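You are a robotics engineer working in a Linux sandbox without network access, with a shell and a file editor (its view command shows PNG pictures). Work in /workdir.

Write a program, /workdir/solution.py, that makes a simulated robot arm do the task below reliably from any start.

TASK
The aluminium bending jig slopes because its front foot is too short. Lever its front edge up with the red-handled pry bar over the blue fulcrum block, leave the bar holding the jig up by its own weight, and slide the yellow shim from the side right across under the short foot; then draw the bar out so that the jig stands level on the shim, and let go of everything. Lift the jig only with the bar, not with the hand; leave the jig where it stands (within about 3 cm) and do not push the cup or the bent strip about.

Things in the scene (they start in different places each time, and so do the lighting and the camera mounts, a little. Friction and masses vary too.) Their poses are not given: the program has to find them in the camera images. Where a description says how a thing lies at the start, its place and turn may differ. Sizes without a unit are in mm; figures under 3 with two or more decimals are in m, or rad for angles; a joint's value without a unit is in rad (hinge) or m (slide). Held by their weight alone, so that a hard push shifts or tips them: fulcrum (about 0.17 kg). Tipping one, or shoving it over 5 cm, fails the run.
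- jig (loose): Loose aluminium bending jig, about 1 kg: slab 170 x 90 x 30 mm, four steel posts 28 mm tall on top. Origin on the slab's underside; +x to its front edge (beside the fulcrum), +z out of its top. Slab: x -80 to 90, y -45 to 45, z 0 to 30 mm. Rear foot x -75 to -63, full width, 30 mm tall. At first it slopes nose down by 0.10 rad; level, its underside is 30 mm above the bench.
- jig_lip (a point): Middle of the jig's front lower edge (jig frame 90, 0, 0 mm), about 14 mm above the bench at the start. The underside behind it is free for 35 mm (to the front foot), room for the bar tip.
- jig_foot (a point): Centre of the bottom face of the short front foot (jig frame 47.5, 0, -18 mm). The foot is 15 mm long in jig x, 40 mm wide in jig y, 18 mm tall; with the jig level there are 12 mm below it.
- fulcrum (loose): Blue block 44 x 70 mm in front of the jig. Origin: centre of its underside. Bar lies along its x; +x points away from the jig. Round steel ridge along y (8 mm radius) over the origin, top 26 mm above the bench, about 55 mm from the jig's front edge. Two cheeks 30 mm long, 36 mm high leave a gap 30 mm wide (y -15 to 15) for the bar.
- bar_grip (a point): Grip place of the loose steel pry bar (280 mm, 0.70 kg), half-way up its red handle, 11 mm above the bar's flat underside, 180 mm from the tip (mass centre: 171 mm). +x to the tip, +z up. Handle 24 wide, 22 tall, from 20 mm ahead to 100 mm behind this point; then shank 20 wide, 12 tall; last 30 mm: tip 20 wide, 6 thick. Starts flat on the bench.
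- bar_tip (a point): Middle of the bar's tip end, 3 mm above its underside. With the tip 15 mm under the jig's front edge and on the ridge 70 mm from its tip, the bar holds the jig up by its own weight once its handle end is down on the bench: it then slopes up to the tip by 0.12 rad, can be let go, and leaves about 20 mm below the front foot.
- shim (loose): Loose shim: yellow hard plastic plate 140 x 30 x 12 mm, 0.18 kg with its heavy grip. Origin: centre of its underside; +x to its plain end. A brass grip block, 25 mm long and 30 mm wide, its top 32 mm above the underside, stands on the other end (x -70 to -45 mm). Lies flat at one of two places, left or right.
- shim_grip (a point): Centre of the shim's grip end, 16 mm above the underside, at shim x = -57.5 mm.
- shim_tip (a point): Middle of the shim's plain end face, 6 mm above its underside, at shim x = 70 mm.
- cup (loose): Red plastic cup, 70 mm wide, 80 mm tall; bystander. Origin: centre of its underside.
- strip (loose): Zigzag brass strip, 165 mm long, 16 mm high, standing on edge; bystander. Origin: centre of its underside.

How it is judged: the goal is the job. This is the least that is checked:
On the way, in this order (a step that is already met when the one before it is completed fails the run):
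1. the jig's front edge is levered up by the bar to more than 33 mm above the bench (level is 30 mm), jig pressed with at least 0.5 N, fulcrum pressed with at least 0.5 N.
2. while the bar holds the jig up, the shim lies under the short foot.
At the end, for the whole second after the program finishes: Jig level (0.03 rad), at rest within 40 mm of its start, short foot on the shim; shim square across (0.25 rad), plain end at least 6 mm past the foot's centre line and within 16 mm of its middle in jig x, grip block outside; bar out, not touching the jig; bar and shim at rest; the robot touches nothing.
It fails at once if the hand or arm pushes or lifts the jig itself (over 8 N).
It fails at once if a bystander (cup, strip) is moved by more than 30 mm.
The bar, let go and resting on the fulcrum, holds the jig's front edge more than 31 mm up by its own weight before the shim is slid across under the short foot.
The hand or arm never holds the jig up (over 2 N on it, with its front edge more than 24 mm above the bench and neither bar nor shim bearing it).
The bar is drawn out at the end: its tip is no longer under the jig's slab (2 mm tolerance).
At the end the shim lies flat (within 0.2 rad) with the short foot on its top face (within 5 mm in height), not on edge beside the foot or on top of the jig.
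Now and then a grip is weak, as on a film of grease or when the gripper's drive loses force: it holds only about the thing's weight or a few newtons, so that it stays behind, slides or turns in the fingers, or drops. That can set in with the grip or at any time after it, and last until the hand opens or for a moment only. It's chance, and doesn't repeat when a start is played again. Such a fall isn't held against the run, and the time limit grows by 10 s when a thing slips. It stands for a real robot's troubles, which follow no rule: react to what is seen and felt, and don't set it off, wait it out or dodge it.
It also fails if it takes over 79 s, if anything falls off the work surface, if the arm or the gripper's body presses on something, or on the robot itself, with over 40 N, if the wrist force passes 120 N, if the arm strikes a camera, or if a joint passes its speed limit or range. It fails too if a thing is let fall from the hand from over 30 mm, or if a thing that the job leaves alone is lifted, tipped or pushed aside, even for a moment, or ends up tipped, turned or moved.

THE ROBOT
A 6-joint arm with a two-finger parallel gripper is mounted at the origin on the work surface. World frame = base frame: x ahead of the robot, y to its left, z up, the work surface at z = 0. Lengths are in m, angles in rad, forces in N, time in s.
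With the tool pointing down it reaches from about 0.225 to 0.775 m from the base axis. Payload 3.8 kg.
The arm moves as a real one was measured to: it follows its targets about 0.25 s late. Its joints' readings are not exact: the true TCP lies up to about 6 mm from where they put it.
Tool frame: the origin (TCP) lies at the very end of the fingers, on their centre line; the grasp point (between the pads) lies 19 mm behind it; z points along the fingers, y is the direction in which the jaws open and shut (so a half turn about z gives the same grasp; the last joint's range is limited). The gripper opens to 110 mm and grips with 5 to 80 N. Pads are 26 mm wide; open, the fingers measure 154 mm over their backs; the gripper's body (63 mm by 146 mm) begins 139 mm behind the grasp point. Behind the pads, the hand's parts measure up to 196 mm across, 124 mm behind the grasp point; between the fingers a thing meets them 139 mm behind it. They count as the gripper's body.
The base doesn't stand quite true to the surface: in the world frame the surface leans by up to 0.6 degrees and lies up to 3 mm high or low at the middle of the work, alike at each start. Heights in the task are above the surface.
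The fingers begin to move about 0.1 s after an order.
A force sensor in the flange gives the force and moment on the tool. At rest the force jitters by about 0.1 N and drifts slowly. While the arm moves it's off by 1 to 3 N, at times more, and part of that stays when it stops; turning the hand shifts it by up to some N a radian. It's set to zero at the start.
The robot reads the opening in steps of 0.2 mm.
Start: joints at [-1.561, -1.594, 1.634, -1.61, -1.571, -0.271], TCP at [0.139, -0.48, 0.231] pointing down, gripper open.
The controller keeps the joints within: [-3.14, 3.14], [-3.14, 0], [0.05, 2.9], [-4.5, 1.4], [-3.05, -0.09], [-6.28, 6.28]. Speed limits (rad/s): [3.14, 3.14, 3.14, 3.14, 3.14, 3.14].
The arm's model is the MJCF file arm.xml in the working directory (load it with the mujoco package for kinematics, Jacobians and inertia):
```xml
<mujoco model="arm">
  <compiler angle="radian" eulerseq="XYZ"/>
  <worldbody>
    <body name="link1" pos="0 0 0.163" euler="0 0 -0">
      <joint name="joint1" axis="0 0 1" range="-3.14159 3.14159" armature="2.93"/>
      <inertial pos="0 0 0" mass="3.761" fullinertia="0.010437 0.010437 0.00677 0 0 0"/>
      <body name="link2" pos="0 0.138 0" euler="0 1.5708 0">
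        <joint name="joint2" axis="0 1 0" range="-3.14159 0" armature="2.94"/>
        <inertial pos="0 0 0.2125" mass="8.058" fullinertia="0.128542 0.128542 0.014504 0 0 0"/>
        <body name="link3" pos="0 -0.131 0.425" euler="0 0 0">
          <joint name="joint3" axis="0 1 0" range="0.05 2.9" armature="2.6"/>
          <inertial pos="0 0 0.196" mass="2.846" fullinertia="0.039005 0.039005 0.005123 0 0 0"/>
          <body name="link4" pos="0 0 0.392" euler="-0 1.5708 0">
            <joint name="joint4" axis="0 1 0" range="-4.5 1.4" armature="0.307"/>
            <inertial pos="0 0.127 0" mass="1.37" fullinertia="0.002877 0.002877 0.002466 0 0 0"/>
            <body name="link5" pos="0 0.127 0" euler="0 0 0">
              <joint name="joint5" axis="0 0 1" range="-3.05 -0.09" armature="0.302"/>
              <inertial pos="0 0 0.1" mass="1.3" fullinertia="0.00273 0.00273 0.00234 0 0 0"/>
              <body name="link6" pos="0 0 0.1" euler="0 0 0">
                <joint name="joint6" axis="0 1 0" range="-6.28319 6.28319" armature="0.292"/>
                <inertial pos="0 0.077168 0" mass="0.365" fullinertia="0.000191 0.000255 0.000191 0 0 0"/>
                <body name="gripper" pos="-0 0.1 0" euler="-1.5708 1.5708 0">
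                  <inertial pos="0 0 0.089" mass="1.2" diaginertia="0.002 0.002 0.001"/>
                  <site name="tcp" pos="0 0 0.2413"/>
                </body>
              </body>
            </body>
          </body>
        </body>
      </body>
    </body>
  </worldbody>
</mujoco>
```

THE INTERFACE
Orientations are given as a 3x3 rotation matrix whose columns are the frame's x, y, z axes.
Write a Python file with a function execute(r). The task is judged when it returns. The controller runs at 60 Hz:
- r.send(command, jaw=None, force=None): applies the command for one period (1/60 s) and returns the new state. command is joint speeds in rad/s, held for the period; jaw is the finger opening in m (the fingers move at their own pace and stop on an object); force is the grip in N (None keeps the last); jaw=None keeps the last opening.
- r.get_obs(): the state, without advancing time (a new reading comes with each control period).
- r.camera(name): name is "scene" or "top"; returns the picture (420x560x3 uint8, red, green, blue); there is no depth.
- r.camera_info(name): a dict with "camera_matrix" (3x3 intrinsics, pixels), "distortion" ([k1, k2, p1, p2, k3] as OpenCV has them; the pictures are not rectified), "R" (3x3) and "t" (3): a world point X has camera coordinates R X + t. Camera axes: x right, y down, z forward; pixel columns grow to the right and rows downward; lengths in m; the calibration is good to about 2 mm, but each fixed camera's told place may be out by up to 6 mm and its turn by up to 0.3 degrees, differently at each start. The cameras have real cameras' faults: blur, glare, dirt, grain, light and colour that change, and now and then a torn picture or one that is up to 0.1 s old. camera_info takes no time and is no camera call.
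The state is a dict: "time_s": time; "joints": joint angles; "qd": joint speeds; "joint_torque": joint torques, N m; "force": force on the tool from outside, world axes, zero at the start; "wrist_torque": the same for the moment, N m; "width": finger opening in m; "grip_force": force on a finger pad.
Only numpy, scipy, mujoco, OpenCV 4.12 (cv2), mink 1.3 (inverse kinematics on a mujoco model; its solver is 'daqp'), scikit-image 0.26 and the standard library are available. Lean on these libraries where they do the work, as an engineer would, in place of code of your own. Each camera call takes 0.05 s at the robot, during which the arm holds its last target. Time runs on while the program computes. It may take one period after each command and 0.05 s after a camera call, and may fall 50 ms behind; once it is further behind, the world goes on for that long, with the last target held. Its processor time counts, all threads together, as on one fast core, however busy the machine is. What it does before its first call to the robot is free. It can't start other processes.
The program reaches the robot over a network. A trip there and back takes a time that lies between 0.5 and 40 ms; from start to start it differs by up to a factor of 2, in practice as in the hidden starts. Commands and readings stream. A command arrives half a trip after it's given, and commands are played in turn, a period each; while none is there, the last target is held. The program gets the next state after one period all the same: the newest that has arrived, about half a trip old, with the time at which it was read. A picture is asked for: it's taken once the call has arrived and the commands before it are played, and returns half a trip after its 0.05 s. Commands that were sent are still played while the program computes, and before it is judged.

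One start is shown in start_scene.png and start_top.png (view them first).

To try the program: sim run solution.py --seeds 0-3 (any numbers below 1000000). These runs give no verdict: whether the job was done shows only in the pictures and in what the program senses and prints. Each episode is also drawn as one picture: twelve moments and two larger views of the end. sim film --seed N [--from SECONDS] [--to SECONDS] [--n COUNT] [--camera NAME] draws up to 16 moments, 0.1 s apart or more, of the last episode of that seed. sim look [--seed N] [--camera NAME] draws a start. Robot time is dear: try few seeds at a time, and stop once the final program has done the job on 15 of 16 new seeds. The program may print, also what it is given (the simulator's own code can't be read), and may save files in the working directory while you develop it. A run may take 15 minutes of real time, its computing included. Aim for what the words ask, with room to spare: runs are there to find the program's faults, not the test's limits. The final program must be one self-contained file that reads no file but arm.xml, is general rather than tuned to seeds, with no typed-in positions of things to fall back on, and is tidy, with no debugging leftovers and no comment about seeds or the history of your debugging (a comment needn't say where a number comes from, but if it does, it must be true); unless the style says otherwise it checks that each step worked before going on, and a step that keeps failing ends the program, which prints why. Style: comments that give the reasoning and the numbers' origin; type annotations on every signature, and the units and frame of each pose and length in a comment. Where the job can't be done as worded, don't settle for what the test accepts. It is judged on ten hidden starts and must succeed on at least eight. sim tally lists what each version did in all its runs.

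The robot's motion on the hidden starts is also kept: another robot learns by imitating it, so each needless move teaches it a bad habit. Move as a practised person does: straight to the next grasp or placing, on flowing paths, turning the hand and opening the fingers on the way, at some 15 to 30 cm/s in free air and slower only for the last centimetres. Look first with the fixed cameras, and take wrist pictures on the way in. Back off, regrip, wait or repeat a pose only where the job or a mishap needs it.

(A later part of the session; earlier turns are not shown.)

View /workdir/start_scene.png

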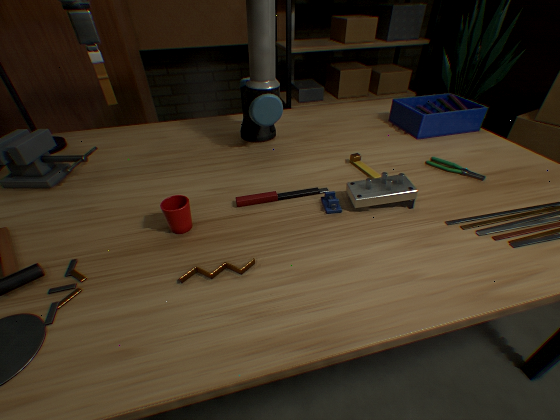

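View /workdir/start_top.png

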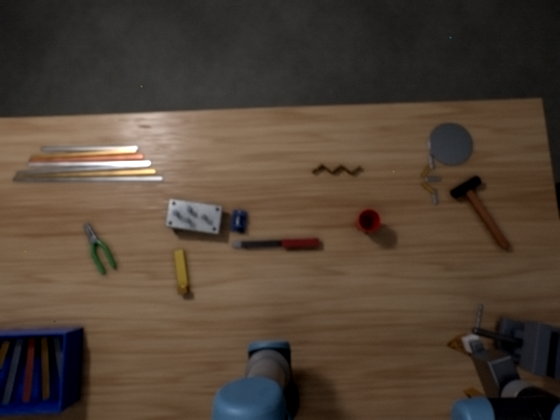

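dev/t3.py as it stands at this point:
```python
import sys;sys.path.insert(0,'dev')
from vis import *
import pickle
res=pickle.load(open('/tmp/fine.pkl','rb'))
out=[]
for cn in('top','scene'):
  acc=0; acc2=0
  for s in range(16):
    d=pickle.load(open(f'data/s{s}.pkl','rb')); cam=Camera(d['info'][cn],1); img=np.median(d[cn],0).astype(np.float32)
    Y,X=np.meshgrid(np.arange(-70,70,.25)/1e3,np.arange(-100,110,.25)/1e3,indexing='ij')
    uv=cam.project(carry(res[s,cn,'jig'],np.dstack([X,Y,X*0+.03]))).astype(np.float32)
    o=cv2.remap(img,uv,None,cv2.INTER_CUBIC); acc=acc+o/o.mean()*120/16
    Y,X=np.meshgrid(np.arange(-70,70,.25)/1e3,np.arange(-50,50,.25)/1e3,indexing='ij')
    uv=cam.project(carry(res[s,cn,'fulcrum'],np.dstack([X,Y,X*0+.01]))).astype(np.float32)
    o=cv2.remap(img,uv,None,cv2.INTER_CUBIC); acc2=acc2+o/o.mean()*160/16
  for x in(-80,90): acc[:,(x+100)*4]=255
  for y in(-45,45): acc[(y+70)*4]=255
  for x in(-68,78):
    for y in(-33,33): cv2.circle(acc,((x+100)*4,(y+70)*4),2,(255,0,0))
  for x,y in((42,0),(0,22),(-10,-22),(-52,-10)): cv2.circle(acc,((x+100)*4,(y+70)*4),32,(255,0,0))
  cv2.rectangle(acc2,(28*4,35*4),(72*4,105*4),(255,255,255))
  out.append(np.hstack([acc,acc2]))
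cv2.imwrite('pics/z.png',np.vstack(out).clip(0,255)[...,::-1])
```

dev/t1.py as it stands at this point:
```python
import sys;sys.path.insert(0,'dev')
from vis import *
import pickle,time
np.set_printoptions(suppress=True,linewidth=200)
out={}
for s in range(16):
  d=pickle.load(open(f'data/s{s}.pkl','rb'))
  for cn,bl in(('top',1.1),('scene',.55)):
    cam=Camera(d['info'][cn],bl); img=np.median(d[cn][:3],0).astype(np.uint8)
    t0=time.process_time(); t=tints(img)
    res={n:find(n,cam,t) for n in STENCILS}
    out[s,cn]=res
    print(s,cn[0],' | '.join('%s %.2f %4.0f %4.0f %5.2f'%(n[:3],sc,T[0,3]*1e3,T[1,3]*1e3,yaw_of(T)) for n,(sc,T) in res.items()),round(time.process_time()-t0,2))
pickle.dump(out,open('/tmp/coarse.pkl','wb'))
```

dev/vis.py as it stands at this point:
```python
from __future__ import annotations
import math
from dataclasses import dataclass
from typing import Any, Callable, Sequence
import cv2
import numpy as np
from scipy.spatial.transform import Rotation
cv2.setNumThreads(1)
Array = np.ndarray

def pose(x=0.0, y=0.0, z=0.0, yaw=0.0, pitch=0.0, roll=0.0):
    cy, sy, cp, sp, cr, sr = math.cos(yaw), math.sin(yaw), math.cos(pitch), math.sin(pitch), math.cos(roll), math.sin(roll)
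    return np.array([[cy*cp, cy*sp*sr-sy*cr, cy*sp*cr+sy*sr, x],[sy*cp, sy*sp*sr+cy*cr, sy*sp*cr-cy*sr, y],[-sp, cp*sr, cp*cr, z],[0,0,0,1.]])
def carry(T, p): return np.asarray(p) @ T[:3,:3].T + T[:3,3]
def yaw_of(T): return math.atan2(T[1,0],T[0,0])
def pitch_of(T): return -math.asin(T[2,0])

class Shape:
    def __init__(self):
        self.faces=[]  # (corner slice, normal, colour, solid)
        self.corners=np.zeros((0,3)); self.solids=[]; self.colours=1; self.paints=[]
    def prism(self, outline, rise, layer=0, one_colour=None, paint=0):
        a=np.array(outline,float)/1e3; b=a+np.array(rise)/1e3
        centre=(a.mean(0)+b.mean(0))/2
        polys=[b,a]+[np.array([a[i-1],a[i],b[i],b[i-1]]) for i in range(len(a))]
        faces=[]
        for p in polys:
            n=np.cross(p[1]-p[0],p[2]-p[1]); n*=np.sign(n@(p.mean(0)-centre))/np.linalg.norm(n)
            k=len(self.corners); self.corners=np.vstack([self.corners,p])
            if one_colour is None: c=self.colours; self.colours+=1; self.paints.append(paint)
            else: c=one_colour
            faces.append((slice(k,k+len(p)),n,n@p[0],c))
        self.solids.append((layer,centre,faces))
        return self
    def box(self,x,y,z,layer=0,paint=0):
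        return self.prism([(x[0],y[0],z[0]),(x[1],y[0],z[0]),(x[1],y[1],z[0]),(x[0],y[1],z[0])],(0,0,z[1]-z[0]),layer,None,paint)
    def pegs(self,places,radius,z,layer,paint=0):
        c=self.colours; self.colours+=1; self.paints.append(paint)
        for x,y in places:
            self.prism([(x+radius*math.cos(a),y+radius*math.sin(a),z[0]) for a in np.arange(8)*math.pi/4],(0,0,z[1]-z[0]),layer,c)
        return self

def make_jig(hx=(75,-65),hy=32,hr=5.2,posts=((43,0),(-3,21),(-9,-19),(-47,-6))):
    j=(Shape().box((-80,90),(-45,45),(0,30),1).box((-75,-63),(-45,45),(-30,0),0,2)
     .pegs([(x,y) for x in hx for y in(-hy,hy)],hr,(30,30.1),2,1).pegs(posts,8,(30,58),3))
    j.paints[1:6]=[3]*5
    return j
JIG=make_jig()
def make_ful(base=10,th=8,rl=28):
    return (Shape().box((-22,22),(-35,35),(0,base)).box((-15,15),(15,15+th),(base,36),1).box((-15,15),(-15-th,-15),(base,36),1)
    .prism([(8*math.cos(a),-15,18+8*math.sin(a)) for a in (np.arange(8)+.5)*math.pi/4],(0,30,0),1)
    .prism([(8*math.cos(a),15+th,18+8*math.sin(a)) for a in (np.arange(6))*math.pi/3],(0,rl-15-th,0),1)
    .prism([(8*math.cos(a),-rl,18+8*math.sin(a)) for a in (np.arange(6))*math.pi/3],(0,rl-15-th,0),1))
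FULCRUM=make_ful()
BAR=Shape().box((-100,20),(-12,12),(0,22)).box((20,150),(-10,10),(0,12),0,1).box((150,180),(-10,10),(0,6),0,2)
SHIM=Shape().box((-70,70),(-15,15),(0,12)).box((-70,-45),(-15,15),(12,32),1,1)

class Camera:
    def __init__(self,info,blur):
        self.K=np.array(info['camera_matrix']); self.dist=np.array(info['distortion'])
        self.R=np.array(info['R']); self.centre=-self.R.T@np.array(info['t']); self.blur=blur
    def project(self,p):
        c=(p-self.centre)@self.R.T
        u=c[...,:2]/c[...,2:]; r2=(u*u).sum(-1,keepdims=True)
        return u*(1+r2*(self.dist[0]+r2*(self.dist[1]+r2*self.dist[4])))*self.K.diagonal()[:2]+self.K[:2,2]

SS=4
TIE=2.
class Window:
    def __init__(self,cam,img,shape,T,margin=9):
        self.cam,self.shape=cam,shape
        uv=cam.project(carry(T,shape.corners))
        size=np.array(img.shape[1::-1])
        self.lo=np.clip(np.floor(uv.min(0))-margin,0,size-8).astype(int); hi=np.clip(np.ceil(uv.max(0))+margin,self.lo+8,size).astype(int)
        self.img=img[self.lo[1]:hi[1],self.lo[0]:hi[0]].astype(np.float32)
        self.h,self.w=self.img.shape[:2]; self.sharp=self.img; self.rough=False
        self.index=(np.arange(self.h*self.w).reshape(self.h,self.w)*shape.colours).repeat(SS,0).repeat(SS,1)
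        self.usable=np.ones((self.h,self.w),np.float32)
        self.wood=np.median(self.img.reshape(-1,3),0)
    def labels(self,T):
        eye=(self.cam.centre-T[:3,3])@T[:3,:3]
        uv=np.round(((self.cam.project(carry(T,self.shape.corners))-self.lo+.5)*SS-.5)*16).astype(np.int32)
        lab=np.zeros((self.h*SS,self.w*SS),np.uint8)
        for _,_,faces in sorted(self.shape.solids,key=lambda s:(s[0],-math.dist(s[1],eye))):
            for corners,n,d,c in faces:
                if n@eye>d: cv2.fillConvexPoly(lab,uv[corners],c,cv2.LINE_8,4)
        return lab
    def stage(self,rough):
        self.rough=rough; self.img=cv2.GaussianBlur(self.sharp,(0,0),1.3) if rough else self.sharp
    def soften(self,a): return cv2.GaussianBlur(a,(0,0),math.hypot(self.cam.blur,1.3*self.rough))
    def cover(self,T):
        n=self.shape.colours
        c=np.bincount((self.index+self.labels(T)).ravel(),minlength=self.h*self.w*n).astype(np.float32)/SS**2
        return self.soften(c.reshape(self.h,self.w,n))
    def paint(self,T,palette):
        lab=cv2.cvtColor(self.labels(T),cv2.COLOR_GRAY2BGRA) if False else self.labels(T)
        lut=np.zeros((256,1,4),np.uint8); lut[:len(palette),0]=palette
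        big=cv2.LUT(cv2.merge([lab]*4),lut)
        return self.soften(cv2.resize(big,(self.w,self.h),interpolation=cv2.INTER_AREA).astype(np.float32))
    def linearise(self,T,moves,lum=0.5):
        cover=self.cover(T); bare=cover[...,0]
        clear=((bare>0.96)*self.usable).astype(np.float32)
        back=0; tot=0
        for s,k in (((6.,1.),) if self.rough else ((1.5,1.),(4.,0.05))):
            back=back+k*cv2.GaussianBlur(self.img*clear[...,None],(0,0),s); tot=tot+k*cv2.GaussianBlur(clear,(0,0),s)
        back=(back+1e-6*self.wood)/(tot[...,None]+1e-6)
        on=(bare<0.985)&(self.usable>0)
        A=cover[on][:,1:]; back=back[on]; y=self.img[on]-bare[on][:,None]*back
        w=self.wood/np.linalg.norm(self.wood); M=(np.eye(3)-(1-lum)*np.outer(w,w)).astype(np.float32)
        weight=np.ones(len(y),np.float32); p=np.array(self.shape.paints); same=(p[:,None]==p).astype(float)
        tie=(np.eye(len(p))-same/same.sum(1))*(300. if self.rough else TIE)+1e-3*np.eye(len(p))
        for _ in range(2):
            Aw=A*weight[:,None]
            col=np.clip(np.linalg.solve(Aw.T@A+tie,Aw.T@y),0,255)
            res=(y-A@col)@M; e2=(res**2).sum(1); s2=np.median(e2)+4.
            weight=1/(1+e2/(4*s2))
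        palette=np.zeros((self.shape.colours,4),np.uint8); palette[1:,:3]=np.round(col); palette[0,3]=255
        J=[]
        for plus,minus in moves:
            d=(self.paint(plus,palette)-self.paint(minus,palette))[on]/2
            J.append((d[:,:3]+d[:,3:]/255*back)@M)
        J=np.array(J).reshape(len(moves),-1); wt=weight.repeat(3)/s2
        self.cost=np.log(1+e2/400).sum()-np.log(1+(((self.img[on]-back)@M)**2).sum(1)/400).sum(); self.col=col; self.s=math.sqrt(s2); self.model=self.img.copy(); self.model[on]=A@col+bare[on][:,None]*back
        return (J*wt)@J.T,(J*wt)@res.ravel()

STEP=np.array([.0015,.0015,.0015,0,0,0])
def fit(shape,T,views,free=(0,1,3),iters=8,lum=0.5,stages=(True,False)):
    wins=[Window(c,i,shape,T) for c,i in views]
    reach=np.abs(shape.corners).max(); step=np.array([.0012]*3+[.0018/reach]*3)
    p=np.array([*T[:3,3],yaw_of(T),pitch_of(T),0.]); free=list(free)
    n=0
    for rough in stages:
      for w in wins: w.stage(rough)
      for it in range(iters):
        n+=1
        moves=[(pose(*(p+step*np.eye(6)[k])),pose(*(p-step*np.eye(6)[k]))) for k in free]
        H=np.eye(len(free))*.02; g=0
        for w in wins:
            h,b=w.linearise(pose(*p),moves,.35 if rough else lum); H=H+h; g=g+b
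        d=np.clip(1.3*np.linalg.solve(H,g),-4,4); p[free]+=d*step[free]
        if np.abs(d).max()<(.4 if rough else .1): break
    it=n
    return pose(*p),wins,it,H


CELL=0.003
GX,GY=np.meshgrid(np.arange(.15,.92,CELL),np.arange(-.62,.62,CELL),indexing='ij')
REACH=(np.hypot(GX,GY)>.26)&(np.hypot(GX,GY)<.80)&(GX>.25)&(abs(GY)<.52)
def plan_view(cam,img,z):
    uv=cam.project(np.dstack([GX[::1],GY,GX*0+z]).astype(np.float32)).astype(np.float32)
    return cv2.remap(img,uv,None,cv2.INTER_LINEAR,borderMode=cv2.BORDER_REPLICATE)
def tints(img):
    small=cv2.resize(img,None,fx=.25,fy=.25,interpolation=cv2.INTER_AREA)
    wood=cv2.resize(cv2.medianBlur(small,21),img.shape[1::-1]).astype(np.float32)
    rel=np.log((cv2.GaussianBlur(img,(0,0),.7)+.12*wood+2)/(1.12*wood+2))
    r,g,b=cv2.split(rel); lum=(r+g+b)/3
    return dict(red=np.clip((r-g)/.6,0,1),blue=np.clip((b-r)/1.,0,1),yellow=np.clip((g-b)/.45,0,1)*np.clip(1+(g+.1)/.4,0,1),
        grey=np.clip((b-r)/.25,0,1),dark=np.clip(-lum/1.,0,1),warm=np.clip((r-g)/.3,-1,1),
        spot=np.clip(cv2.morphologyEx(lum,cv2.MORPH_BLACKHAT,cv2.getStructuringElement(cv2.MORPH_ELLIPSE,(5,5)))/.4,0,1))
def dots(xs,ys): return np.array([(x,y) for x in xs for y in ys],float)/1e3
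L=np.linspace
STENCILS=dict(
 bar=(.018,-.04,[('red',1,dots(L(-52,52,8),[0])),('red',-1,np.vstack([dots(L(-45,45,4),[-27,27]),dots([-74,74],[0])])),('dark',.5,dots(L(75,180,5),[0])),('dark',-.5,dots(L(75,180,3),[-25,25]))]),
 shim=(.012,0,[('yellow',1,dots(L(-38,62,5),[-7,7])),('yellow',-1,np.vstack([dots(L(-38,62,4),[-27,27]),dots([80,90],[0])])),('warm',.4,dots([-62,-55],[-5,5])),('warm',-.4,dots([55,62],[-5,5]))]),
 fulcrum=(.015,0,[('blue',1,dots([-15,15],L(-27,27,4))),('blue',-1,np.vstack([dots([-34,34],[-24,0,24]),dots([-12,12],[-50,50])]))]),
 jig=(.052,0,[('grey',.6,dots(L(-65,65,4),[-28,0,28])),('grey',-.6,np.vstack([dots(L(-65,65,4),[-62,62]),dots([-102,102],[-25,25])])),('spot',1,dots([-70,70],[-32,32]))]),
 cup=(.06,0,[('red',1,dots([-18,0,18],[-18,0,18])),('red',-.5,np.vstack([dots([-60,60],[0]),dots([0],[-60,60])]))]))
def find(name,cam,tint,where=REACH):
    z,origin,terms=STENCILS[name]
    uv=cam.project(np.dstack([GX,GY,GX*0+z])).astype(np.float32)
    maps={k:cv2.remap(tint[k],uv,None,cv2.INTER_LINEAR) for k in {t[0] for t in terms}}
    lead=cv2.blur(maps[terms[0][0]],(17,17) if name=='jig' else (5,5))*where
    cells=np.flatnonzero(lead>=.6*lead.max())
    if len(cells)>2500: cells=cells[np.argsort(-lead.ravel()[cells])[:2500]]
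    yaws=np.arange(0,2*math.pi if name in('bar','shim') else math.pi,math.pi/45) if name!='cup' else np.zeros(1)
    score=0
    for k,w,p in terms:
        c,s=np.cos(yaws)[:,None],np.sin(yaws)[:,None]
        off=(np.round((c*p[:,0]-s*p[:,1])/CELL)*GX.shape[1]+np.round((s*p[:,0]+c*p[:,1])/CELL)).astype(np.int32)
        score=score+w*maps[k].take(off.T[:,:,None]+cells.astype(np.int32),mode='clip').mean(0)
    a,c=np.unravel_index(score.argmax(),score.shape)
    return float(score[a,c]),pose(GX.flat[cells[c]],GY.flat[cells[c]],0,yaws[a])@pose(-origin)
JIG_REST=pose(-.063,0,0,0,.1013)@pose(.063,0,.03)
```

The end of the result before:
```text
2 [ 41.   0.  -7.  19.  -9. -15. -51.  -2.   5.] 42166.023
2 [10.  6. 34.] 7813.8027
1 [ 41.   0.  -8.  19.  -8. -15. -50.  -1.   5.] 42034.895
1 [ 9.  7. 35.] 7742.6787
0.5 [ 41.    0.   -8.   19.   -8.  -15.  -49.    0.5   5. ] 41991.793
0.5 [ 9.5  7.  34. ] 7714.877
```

```bash
cd /workdir; sed -i 's/hr=5.2,posts=((43,0),(-3,21),(-9,-19),(-47,-6))/hr=5.,posts=((41,0),(-8,17),(-8,-17),(-49,0))/; s/base=10,th=8,rl=28/base=10,th=7,rl=34/' dev/vis.py
cat > dev/t5.py <<'E'
import sys;sys.path.insert(0,'dev')
import vis
from vis import *
import pickle
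from multiprocessing import Pool
np.set_printoptions(suppress=True,linewidth=200,precision=2)
res0=pickle.load(open('/tmp/fine.pkl','rb'))
SH=dict(bar=BAR,shim=SHIM,fulcrum=FULCRUM,jig=JIG)
def run(a):
  lum,tie,bt=a; vis.TIE=tie; D=[];REL=[]
  for s in range(16):
    d=pickle.load(open(f'data/s{s}.pkl','rb')); res={}
    for cn,bl in(('top',bt),('scene',.55)):
      cam=Camera(d['info'][cn],bl); img=np.median(d[cn][:3],0).astype(np.uint8)
      for n in SH: res[cn,n]=fit(SH[n],res0[s,cn,n],[(cam,img)],lum=lum,stages=(False,))[0]
    D.append([np.r_[(res['scene',n]-res['top',n])[:2,3]*1e3,(yaw_of(res['scene',n])-yaw_of(res['top',n]))*57.3] for n in SH])
    rel=[]
    for cn in('top','scene'):
      J=res[cn,'jig']; lip=carry(J,[.09,0,0]); R=np.linalg.inv(pose(lip[0],lip[1],0,yaw_of(J)))@res[cn,'fulcrum']; rel.append(np.r_[R[:2,3]*1e3,yaw_of(R)*57.3])
    REL.append(rel)
  D=np.array(D);REL=np.array(REL); E=D-D[:,[0,2,3]].mean(1,keepdims=True)*[1,1,0]
  return f"{a} off {D[:,[0,2,3]].mean((0,1))}\n mean {E.mean(0).ravel()}\n std  {E.std(0).ravel()}\n rel mean {REL.mean(0).ravel()} std {REL.std(0).ravel()} diffstd {(REL[:,0]-REL[:,1]).std(0)}"
with Pool(4) as p:
  for o in p.map(run,[(.5,2,1.1),(.25,2,1.1),(.1,2,1.1),(.25,10,1.1),(.25,.5,1.1),(.25,2,1.35),(.25,2,.9),(.15,10,1.2)]): print(o)
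E
OMP_NUM_THREADS=1 OPENBLAS_NUM_THREADS=1 python dev/t5.py
```

```text
(0.5, 2, 1.1) off [-1.14 -0.61  0.19]
 mean [ 1.01 -0.44  0.41  0.94 -1.74  0.83 -0.57 -0.96  0.26 -0.44  1.41 -0.11]
 std  [0.62 1.02 0.37 2.5  3.16 1.01 0.6  0.89 1.37 0.77 1.08 0.61]
 rel mean [53.8   1.88  0.1  56.17  2.31  0.47] std [2.18 6.15 2.46 2.01 6.57 2.04] diffstd [1.72 1.73 1.51]
(0.25, 2, 1.1) off [-1.08 -1.11  0.29]
 mean [ 0.9  -0.31  0.44  0.75 -0.91  0.76 -1.3  -1.29  0.31  0.4   1.6   0.12]
 std  [0.76 0.87 0.31 2.62 2.95 1.2  0.45 0.69 1.34 0.66 1.05 0.47]
 rel mean [53.05  2.75  0.12 56.12  1.1   0.3 ] std [2.21 6.5  2.24 2.04 6.3  2.03] diffstd [1.61 1.19 1.24]
(0.1, 2, 1.1) off [-1.05 -1.44  0.21]
 mean [ 0.87 -0.24  0.44  0.49  0.34  0.81 -2.18 -1.51 -0.    1.31  1.75  0.18]
 std  [0.95 1.05 0.38 3.01 3.03 2.03 1.03 0.86 1.65 0.86 1.34 0.44]
 rel mean [52.5   3.9   0.6  56.16  0.42  0.41] std [2.4  7.09 2.38 2.23 6.17 2.09] diffstd [2.22 1.8  1.75]
(0.25, 10, 1.1) off [-1.28 -0.91  0.31]
 mean [ 0.93 -0.39  0.41  1.11 -1.88  1.07 -1.48 -0.95  0.41  0.55  1.34  0.11]
 std  [0.7  0.94 0.35 2.86 2.71 1.44 0.42 0.7  1.57 0.68 1.08 0.45]
 rel mean [53.28  2.77 -0.03 55.79  0.77  0.28] std [2.14 6.49 2.18 2.01 6.28 1.97] diffstd [1.62 1.21 1.48]
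(0.25, 0.5, 1.1) off [-0.95 -0.95  0.18]
 mean [ 0.86 -0.48  0.48  0.61 -1.12  0.71 -1.15 -0.98 -0.05  0.29  1.47  0.12]
 std  [0.75 0.82 0.32 2.65 2.96 1.19 0.43 0.71 0.97 0.67 1.08 0.46]
 rel mean [53.62  2.65  0.46 56.24  1.23  0.29] std [2.25 6.52 2.12 2.06 6.29 2.03] diffstd [1.67 1.22 0.85]
(0.25, 2, 1.35) off [-1.02 -1.04  0.32]
 mean [ 0.91 -0.37  0.44  0.74 -0.81  0.77 -1.35 -1.27  0.38  0.44  1.64  0.15]
 std  [0.79 0.86 0.33 2.53 2.94 1.23 0.45 0.75 1.39 0.66 1.12 0.49]
 rel mean [53.01  2.9   0.08 56.12  1.1   0.3 ] std [2.21 6.58 2.22 2.04 6.3  2.03] diffstd [1.78 1.14 1.29]
(0.25, 2, 0.9) off [-1.06 -1.14  0.27]
 mean [ 0.91 -0.24  0.46  0.66 -1.14  0.73 -1.28 -1.36  0.24  0.37  1.61  0.12]
 std  [0.75 0.87 0.31 2.62 2.83 1.03 0.41 0.69 1.35 0.62 1.03 0.48]
 rel mean [52.99  2.7   0.19 56.12  1.1   0.3 ] std [2.28 6.38 2.21 2.04 6.3  2.03] diffstd [1.57 1.14 1.26]
(0.15, 10, 1.2) off [-1.35 -1.09  0.27]
 mean [ 0.9  -0.41  0.46  0.93 -1.02  1.24 -2.22 -1.03  0.16  1.31  1.44  0.2 ]
 std  [0.83 1.07 0.36 2.86 2.85 1.84 0.76 0.78 1.79 0.78 1.22 0.45]
 rel mean [52.81  3.63  0.32 55.69 -0.03  0.28] std [2.26 6.94 2.51 2.12 6.16 1.96] diffstd [1.99 1.57 1.85]
```

```bash
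cd /workdir; sed -i 's/TIE=2\./TIE=.5/; s/iters=8,lum=0.5/iters=8,lum=0.35/' dev/vis.py
cat > dev/rec.py <<'E'
import numpy as np, pickle, hashlib
class Rec:
    def __init__(s,r):
        s.r=r; s.log=[]; s.pics=[]; s.notes=[]; s.info={c:r.camera_info(c) for c in('scene','top')}; s.last=r.get_obs()
    def send(s,c,jaw=None,force=None):
        o=s.r.send(c,jaw=jaw,force=force); s.log.append((np.array(c),jaw,force,o)); s.last=o; return o
    def get_obs(s): return s.r.get_obs()
    def camera(s,n):
        im=s.r.camera(n); s.pics.append((n,len(s.log),s.r.get_obs(),im)); return im
    def camera_info(s,n): return s.r.camera_info(n)
    def save(s,tag):
        n=hashlib.md5(np.array(s.info['top']['t']).tobytes()).hexdigest()[:6]
        pickle.dump(dict(log=s.log,pics=s.pics,info=s.info,notes=s.notes),open(f'data/{tag}_{n}.pkl','wb')); print('saved',f'{tag}_{n}')
E
cat > dev/exp1.py <<'E'
import sys;sys.path.insert(0,'dev')
from vis import *
from rec import Rec
import mujoco, mink
model=mujoco.MjModel.from_xml_path('arm.xml'); data=mujoco.MjData(model)
conf=mink.Configuration(model); task=mink.FrameTask('tcp','site',1.,1.)
def fk(q):
    data.qpos[:]=q; mujoco.mj_kinematics(model,data); T=np.eye(4); T[:3,:3]=data.site_xmat[0].reshape(3,3); T[:3,3]=data.site_xpos[0]; return T
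def execute(r):
    r=Rec(r)
    try: go(r)
    finally: r.save('e1')
def go(r):
    o=r.get_obs(); q=o['joints'].copy(); T0=fk(q); print(T0.round(3))
    F=np.diag([1.,-1,-1,1]); H=T0@F; print('yaw',yaw_of(H))
    if yaw_of(H)<0: F=np.diag([-1.,1,-1,1]); H=T0@F
    st=dict(q=q,p=np.array([*H[:3,3],yaw_of(H),pitch_of(H)]),o=o)
    def to(p,jaw=None,force=None):
        task.set_target(mink.SE3.from_matrix(pose(*p)@F)); conf.update(st['q'])
        for _ in range(2): conf.integrate_inplace(mink.solve_ik(conf,[task],1.,'daqp',1e-9),1.)
        st['o']=r.send((conf.q-st['q'])*60,jaw,force); st['q']=conf.q.copy(); st['p']=np.array(p); return st['o']
    def move(legs,jaw=None,wait=30):
        pts=[st['p']]
        for p,v in legs:
            p=np.array(p); d=p-pts[-1]; n=max(1,int(60*max(np.linalg.norm(d[:3]),.2*np.abs(d[3:]).max())/v)); pts+=list(np.linspace(pts[-1],p,n+1)[1:])
        w=np.hanning(23); w/=w.sum(); P=np.pad(np.array(pts),((22,22),(0,0)),'edge')
        P=np.array([np.convolve(P[:,k],w,'valid') for k in range(5)]).T
        for p in P: to(p,jaw)
        for _ in range(wait): to(st['p'])
    def note(s): r.notes.append((len(r.log),s)); print(s,round(st['o']['time_s'],2),(fk(st['o']['joints'])[:3,3]*1e3).round(1),(st['p'][:3]*1e3).round(1),st['o']['force'].round(2),st['o']['wrist_torque'].round(3),st['o']['width'],st['o']['grip_force'])
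    def snap(): r.camera('top'); r.camera('scene')
    cam=Camera(r.camera_info('top'),1.1); img=np.median([r.camera('top') for _ in range(3)],0).astype(np.uint8); [r.camera('scene') for _ in range(3)]
    t=tints(img); B=fit(BAR,find('bar',cam,t)[1],[(cam,img)])[0]; J=find('jig',cam,t)[1]; Fu=find('fulcrum',cam,t)[1]
    Fu=fit(FULCRUM,pose(Fu[0,3],Fu[1,3],0,yaw_of(J)),[(cam,img)])[0]
    def touch(x,y,yaw):
        move([((x,y,.06,yaw,0),.25),((x,y,.012,yaw,0),.1)],.06); note('above'); f0=st['o']['force'][2]
        while st['o']['force'][2]-f0<4 and st['p'][2]>-.012: to(st['p']-[0,0,.004/60,0,0])
        note('touch')
        for _ in range(40): to(st['p'])
        note('held'); move([((x,y,.06,yaw,0),.1)],wait=0)
    yb=yaw_of(B)
    touch(.35,-.2,yb); touch(.35,.1,yb)
    x,y=B[:2,3]
    move([((x,y,.09,yb,0),.25),((x,y,.007,yb,0),.1)]); note('at bar'); snap()
    for _ in range(60): to(st['p'],0.,60.)
    note('closed'); snap()
    move([((x,y,.07,yb,0),.1)]); note('lifted'); snap()
    G=Fu@pose(0,0,.05,0,.42)@pose(-.14,0,.007)
    move([((*G[:2,3],.13,yaw_of(G),.2),.2),((*G[:3,3],yaw_of(G),.42),.1)]); note('hover'); snap()
    p=st['p'].copy()
    move([(p+[0,0,0,0,-.5],.05)]); note('flat'); snap()
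    move([(p+[0,0,.02,0,-.5],.02),(p+[0,-.02,.02,0,-.5],.02),(p+[0,0,0,0,-.5],.02)]); note('slow')
    move([((x,y,.09,yb,0),.2),((x,y,.02,yb,0),.1)]); note('back');f0=st['o']['force'][2]
    while st['o']['force'][2]-f0<7 and st['p'][2]>-.012: to(st['p']-[0,0,.008/60,0,0])
    note('touch')
    for _ in range(40): to(st['p'])
    note('held')
    for _ in range(40): to(st['p'],.06)
    note('open')
E
sim run dev/exp1.py --seeds 3
```

```text
seed 3: ran (37.61 s, 0.14 s of it while the program computed)
  peaks (forces smoothed over 0.04 s; joint_speed as a share of its limit): {'wrist_N': 23.81, 'joint_speed': 0.29}
  printed:
    [[-0.277  0.961 -0.     0.139]
     [ 0.961  0.277  0.    -0.48 ]
     [ 0.     0.    -1.     0.231]
     [ 0.     0.     0.     1.   ]]
    yaw 1.8515889803856584
    above 3.35 [ 350.  -200.    12.2] [ 350. -200.   12.] [ 0.42 -1.39 -0.51] [-0.014 -0.012 -0.004] 0.060000000000000005 0.0
    touch 6.67 [ 3.501e+02 -2.001e+02 -2.000e-01] [ 350.  -200.    -1.3] [0.18 0.06 3.6 ] [ 0.174  0.105 -0.001] 0.060000000000000005 1.6018882581704474
    held 7.33 [ 350.2 -200.2   -0.8] [ 350.  -200.    -1.3] [-3.16  2.3  12.61] [1.019 0.939 0.021] 0.060000000000000005 6.271805014985148
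    above 10.87 [350.  100.   12.2] [350. 100.  12.] [ 0.4  -1.22 -0.84] [-0.008 -0.008 -0.003] 0.060000000000000005 0.0
    touch 14.27 [350.1 100.   -0.5] [350.  100.   -1.6] [-1.28 -0.35  3.63] [ 0.006  0.321 -0.019] 0.060000000000000005 2.122020934475586
    held 14.93 [350.3 100.   -1.2] [350.  100.   -1.6] [-5.5  -0.53 14.53] [ 0.04   1.755 -0.016] 0.060000000000000005 7.57655008812435
    at bar 18.73 [ 513.1 -126.1    7.2] [ 513.1 -126.1    7. ] [ 0.83 -0.87 -0.66] [-0.007 -0.006 -0.002] 0.060000000000000005 0.0
    closed 19.83 [ 513.1 -126.1    7. ] [ 513.1 -126.1    7. ] [ 0.17 -0.83 -0.49] [0.021 0.151 0.03 ] 0.02136 59.99427169561386
    lifted 21.43 [ 512.7 -125.9   69.2] [ 513.1 -126.1   70. ] [ 0.56 -1.15 -7.45] [-0.065 -0.023 -0.004] 0.02136 59.97857943177223
    hover 23.58 [ 647.6 -116.4  112.6] [ 648.  -116.7  113.5] [ 0.56 -0.95 -8.07] [ 1.96  -0.095  0.014] 0.02136 59.97849449515343
    flat 26.57 [ 647.6 -116.6  112.7] [ 648.  -116.7  113.5] [ 0.37 -0.05 -7.63] [-0.437 -0.03  -0.011] 0.02136 59.9784417450428
    slow 30.93 [ 647.6 -116.6  112.7] [ 648.  -116.7  113.5] [ 0.17 -0.77 -7.39] [-0.454 -0.03   0.002] 0.02136 59.97846499085426
    back 33.17 [ 512.6 -125.9   19.6] [ 513.1 -126.1   20. ] [ 0.74 -0.48 -6.84] [-0.039 -0.026 -0.   ] 0.02136 59.978509694337845
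    touch 34.98 [ 512.7 -125.9    7. ] [ 513.1 -126.1    5.6] [-2.58  0.38  1.64] [ 0.431  0.976 -0.001] 0.02136 59.98999670147896
    held 35.64 [ 513.6 -126.3    6.7] [ 513.1 -126.1    5.6] [-7.27  2.7  21.74] [1.194 2.547 0.014] 0.02136 59.97888341546059
    open 36.31 [ 513.1 -126.1    5.6] [ 513.1 -126.1    5.6] [ 0.47 -0.71 -0.64] [-0.023 -0.011 -0.008] 0.060000000000000005 0.0
    saved e1_bf264b
seed 3 drawn, picture: /workdir/pics/film_17_3.png
1 run
```

```bash
cd /workdir; python -c "import matplotlib" ; cat > dev/pl.py <<'E'
import numpy as np,cv2
def plot(t,rows,fn='pics/p.png',W=1700,H=170,marks=()):
    cols=[(0,0,220),(0,150,0),(220,0,0),(0,0,0),(200,0,200),(0,160,200)]
    im=np.full((H*len(rows),W,3),255,np.uint8); X=(t-t[0])/(t[-1]-t[0])*(W-70)+60
    for i,(name,Y) in enumerate(rows):
        Y=np.array(Y,float).reshape(len(t),-1); lo,hi=Y.min(),Y.max()+1e-9
        f=lambda y:i*H+H-8-(y-lo)/(hi-lo)*(H-16)
        st=10**np.floor(np.log10((hi-lo)/2)); st*= 5 if (hi-lo)/st>14 else 2 if (hi-lo)/st>7 else 1
        for v in np.arange(np.ceil(lo/st)*st,hi,st): cv2.line(im,(60,int(f(v))),(W,int(f(v))),(225,)*3); cv2.putText(im,'%.4g'%(round(v,8)),(2,int(f(v))+4),0,.4,(0,0,0))
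        for s in np.arange(np.ceil(t[0]),t[-1]):
            x=int(np.interp(s,t,X)); cv2.line(im,(x,i*H),(x,i*H+H),(225,)*3); cv2.putText(im,'%d'%s,(x,i*H+H-2),0,.35,(90,)*3)
        for k in range(Y.shape[1]): cv2.polylines(im,[np.c_[X,f(Y[:,k])].astype(np.int32)],False,cols[k],1,cv2.LINE_AA)
        cv2.putText(im,name,(65,i*H+14),0,.5,(0,0,0)); cv2.line(im,(0,i*H),(W,i*H),(0,0,0))
    cv2.imwrite(fn,im)
E
cat > dev/a1.py <<'E'
import sys;sys.path.insert(0,'dev')
from exp1 import *; from pl import plot; import pickle
d=pickle.load(open('data/e1_bf264b.pkl','rb')); L=d['log']
g=lambda k:np.array([l[3][k] for l in L]); t=g('time_s'); q=g('joints'); qc=q[0]+np.cumsum([l[0] for l in L],0)/60
P=np.array([fk(x)[:3,3] for x in q]); Pc=np.array([fk(x)[:3,3] for x in qc])
plot(t,[('P',P),('vel',np.gradient(P,axis=0)*60),('F',g('force').clip(-10,6)),('M',g('wrist_torque').clip(-.6,.6)),('w',g('width')),('grip',g('grip_force'))])
for lag in range(8,22): print(lag,np.abs(P[lag:]-Pc[:-lag]).max(0).round(4),np.abs(P[lag:]-Pc[:-lag]).mean().round(5))
i=np.searchsorted(t,18.8)
for k in range(i,i+45): print(k-i,round(t[k],3),L[k][1],g('width')[k].round(4),g('grip_force')[k].round(1),g('force')[k].round(2),g('wrist_torque')[k].round(3))
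i=np.searchsorted(t,34.75)
for k in range(i,i+40,2): print(round(t[k],3),(Pc[k,2]*1e3).round(2),(P[k,2]*1e3).round(2),g('force')[k].round(2),g('wrist_torque')[k].round(3))
ims=[cv2.resize(p[3][90:330,120:440],None,fx=1.5,fy=1.5,interpolation=cv2.INTER_CUBIC) for p in d['pics'][6:]]
cv2.imwrite('pics/z.png',np.vstack([np.hstack(ims[2::2]),np.hstack(ims[3::2])])[...,::-1])
E
python dev/a1.py
```

View /workdir/pics/p.png

View /workdir/pics/z.png

View /workdir/pics/film_17_3.png

```text
8 [0.0207 0.0269 0.0119] 0.00247
9 [0.0176 0.0229 0.0101] 0.00212
10 [0.0147 0.0193 0.0083] 0.00177
11 [0.0122 0.016  0.0069] 0.00143
12 [0.0101 0.0133 0.0058] 0.00112
13 [0.0083 0.011  0.0051] 0.00085
14 [0.007  0.0091 0.005 ] 0.00065
15 [0.0081 0.01   0.005 ] 0.00076
16 [0.0104 0.013  0.0056] 0.00104
17 [0.0129 0.0162 0.007 ] 0.00134
18 [0.0155 0.0196 0.0085] 0.00167
19 [0.0182 0.0231 0.01  ] 0.002
20 [0.0211 0.0267 0.0115] 0.00234
21 [0.024  0.0304 0.0132] 0.00268
0 18.85 0.0 0.06 0.0 [ 0.68 -1.11 -0.81] [-0.005 -0.005 -0.007]
1 18.867 0.0 0.06 0.0 [ 0.63 -1.05 -0.59] [-0.008 -0.005 -0.001]
2 18.883 0.0 0.06 0.0 [ 0.92 -0.89 -0.84] [ 0.004 -0.008 -0.013]
3 18.9 0.0 0.06 0.0 [ 0.75 -1.1  -0.47] [-0.012 -0.01  -0.011]
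4 18.917 0.0 0.06 0.0 [ 0.62 -1.04 -0.42] [-0.002 -0.01  -0.022]
5 18.933 0.0 0.06 0.0 [ 0.57 -1.21 -0.69] [-0.012 -0.019 -0.008]
6 18.95 0.0 0.0583 0.0 [ 0.5  -0.96 -0.8 ] [-0.003 -0.009 -0.01 ]
7 18.967 0.0 0.0552 0.0 [ 0.7  -0.74 -0.58] [-0.02  -0.005 -0.004]
8 18.983 0.0 0.0509 0.0 [ 0.68 -0.88 -0.55] [-0.005 -0.014 -0.007]
9 19.0 0.0 0.0458 0.0 [ 0.88 -1.01 -0.66] [-0.008 -0.003 -0.005]
10 19.017 0.0 0.0401 0.0 [ 0.7  -0.8  -0.65] [-0.007 -0.011 -0.007]
11 19.033 0.0 0.0341 0.0 [ 0.65 -1.14 -0.34] [-0.003 -0.005 -0.017]
12 19.05 0.0 0.0276 0.0 [ 0.61 -0.95 -0.8 ] [-0.024 -0.014 -0.008]
13 19.067 0.0 0.0214 47.2 [-5.72  0.16 -2.76] [0.034 0.762 0.047]
14 19.083 0.0 0.0214 60.0 [ 1.26 -1.3  -0.89] [-0.056 -0.255  0.035]
15 19.1 0.0 0.0214 60.0 [ 0.27 -0.89 -0.56] [0.02  0.163 0.043]
16 19.117 0.0 0.0214 60.0 [ 0.13 -0.67 -0.63] [0.016 0.141 0.027]
17 19.133 0.0 0.0214 60.0 [ 0.18 -0.56 -0.55] [0.027 0.134 0.041]
18 19.15 0.0 0.0214 60.0 [ 0.2  -0.82 -0.82] [0.021 0.142 0.029]
19 19.167 0.0 0.0214 60.0 [ 0.28 -0.85 -0.59] [0.023 0.138 0.038]
20 19.183 0.0 0.0214 60.0 [ 0.06 -0.9  -0.45] [0.021 0.128 0.036]
21 19.2 0.0 0.0214 60.0 [ 0.31 -0.85 -0.76] [0.023 0.126 0.04 ]
22 19.217 0.0 0.0214 60.0 [-0.01 -0.65 -0.6 ] [0.018 0.122 0.033]
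23 19.233 0.0 0.0214 60.0 [-0.05 -0.72 -0.71] [0.03 0.13 0.04]
24 19.25 0.0 0.0214 60.0 [ 0.29 -0.83 -0.54] [0.019 0.132 0.027]
25 19.267 0.0 0.0214 60.0 [-0.11 -0.68 -0.41] [0.027 0.137 0.03 ]
26 19.283 0.0 0.0214 60.0 [ 0.15 -0.81 -0.59] [0.032 0.138 0.028]
27 19.3 0.0 0.0214 60.0 [ 0.06 -0.69 -0.45] [0.024 0.134 0.031]
28 19.317 0.0 0.0214 60.0 [ 0.19 -0.87 -0.34] [0.027 0.133 0.026]
29 19.333 0.0 0.0214 60.0 [ 0.05 -0.86 -0.53] [0.023 0.125 0.042]
30 19.35 0.0 0.0214 60.0 [-0.02 -0.78 -0.52] [0.033 0.139 0.023]
31 19.367 0.0 0.0214 60.0 [ 0.12 -0.72 -0.57] [0.024 0.133 0.032]
32 19.383 0.0 0.0214 60.0 [ 0.1  -0.83 -0.54] [0.03  0.138 0.029]
33 19.4 0.0 0.0214 60.0 [ 0.16 -0.91 -0.67] [0.023 0.136 0.022]
34 19.417 0.0 0.0214 60.0 [ 0.27 -0.96 -0.41] [0.028 0.139 0.046]
35 19.433 0.0 0.0214 60.0 [ 0.18 -0.97 -0.39] [0.017 0.145 0.025]
36 19.45 0.0 0.0214 60.0 [ 0.14 -0.99 -0.48] [0.023 0.138 0.027]
37 19.467 0.0 0.0214 60.0 [ 0.17 -0.61 -0.43] [0.023 0.137 0.026]
38 19.483 0.0 0.0214 60.0 [ 0.11 -0.84 -0.45] [0.02  0.141 0.028]
39 19.5 0.0 0.0214 60.0 [-0.04 -1.02 -0.37] [0.011 0.146 0.03 ]
40 19.517 0.0 0.0214 60.0 [ 0.14 -0.81 -0.38] [0.016 0.131 0.032]
41 19.533 0.0 0.0214 60.0 [ 0.02 -0.89 -0.33] [0.028 0.143 0.033]
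42 19.55 0.0 0.0214 60.0 [ 0.23 -0.84 -0.62] [0.029 0.139 0.033]
43 19.567 0.0 0.0214 60.0 [ 0.02 -0.7  -0.64] [0.037 0.146 0.031]
44 19.583 0.0 0.0214 60.0 [ 0.12 -0.76 -0.64] [0.024 0.142 0.017]
34.758 7.33 8.71 [ 0.81 -0.87 -7.62] [-0.05  -0.031 -0.009]
34.792 7.07 8.44 [ 0.77 -0.72 -7.38] [-0.052 -0.032 -0.011]
34.825 6.8 8.17 [ 1.01 -0.48 -7.2 ] [-0.046 -0.036 -0.003]
34.858 6.53 7.91 [ 0.97 -0.62 -7.36] [-0.061 -0.029 -0.006]
34.892 6.27 7.64 [ 1.04 -0.62 -6.98] [-0.052 -0.025 -0.004]
34.925 6.0 7.38 [ 0.84 -1.02 -7.23] [-0.073 -0.024 -0.007]
34.958 5.73 7.11 [ 0.85 -0.92 -6.93] [-0.04  -0.022 -0.015]
34.992 5.6 6.98 [-1.01 -0.13  1.22] [ 0.277  0.594 -0.005]
35.025 5.6 6.93 [-2.27  0.36  4.57] [0.45  0.961 0.004]
35.058 5.6 6.89 [-3.68  1.1   8.48] [0.609 1.305 0.004]
35.092 5.6 6.85 [-4.6   1.21 11.69] [7.420e-01 1.573e+00 1.000e-03]
35.125 5.6 6.83 [-5.09  1.4  14.13] [0.842 1.783 0.013]
35.158 5.6 6.81 [-5.81  1.83 15.59] [ 9.180e-01  1.943e+00 -1.000e-03]
35.192 5.6 6.79 [-5.79  1.7  16.95] [0.961 2.081 0.016]
35.225 5.6 6.78 [-5.96  1.97 18.22] [1.025 2.179 0.019]
35.258 5.6 6.77 [-6.36  2.21 18.86] [1.061 2.259 0.015]
35.292 5.6 6.76 [-6.68  2.31 19.73] [1.088 2.322 0.019]
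35.325 5.6 6.76 [-6.72  2.15 20.19] [1.099 2.364 0.021]
35.358 5.6 6.75 [-6.88  2.3  20.51] [1.115 2.406 0.02 ]
35.392 5.6 6.75 [-6.71  2.49 21.02] [1.131 2.427 0.017]
Traceback (most recent call last):
  File "<string>", line 1, in <module>
    import matplotlib
ModuleNotFoundError: No module named 'matplotlib'
```

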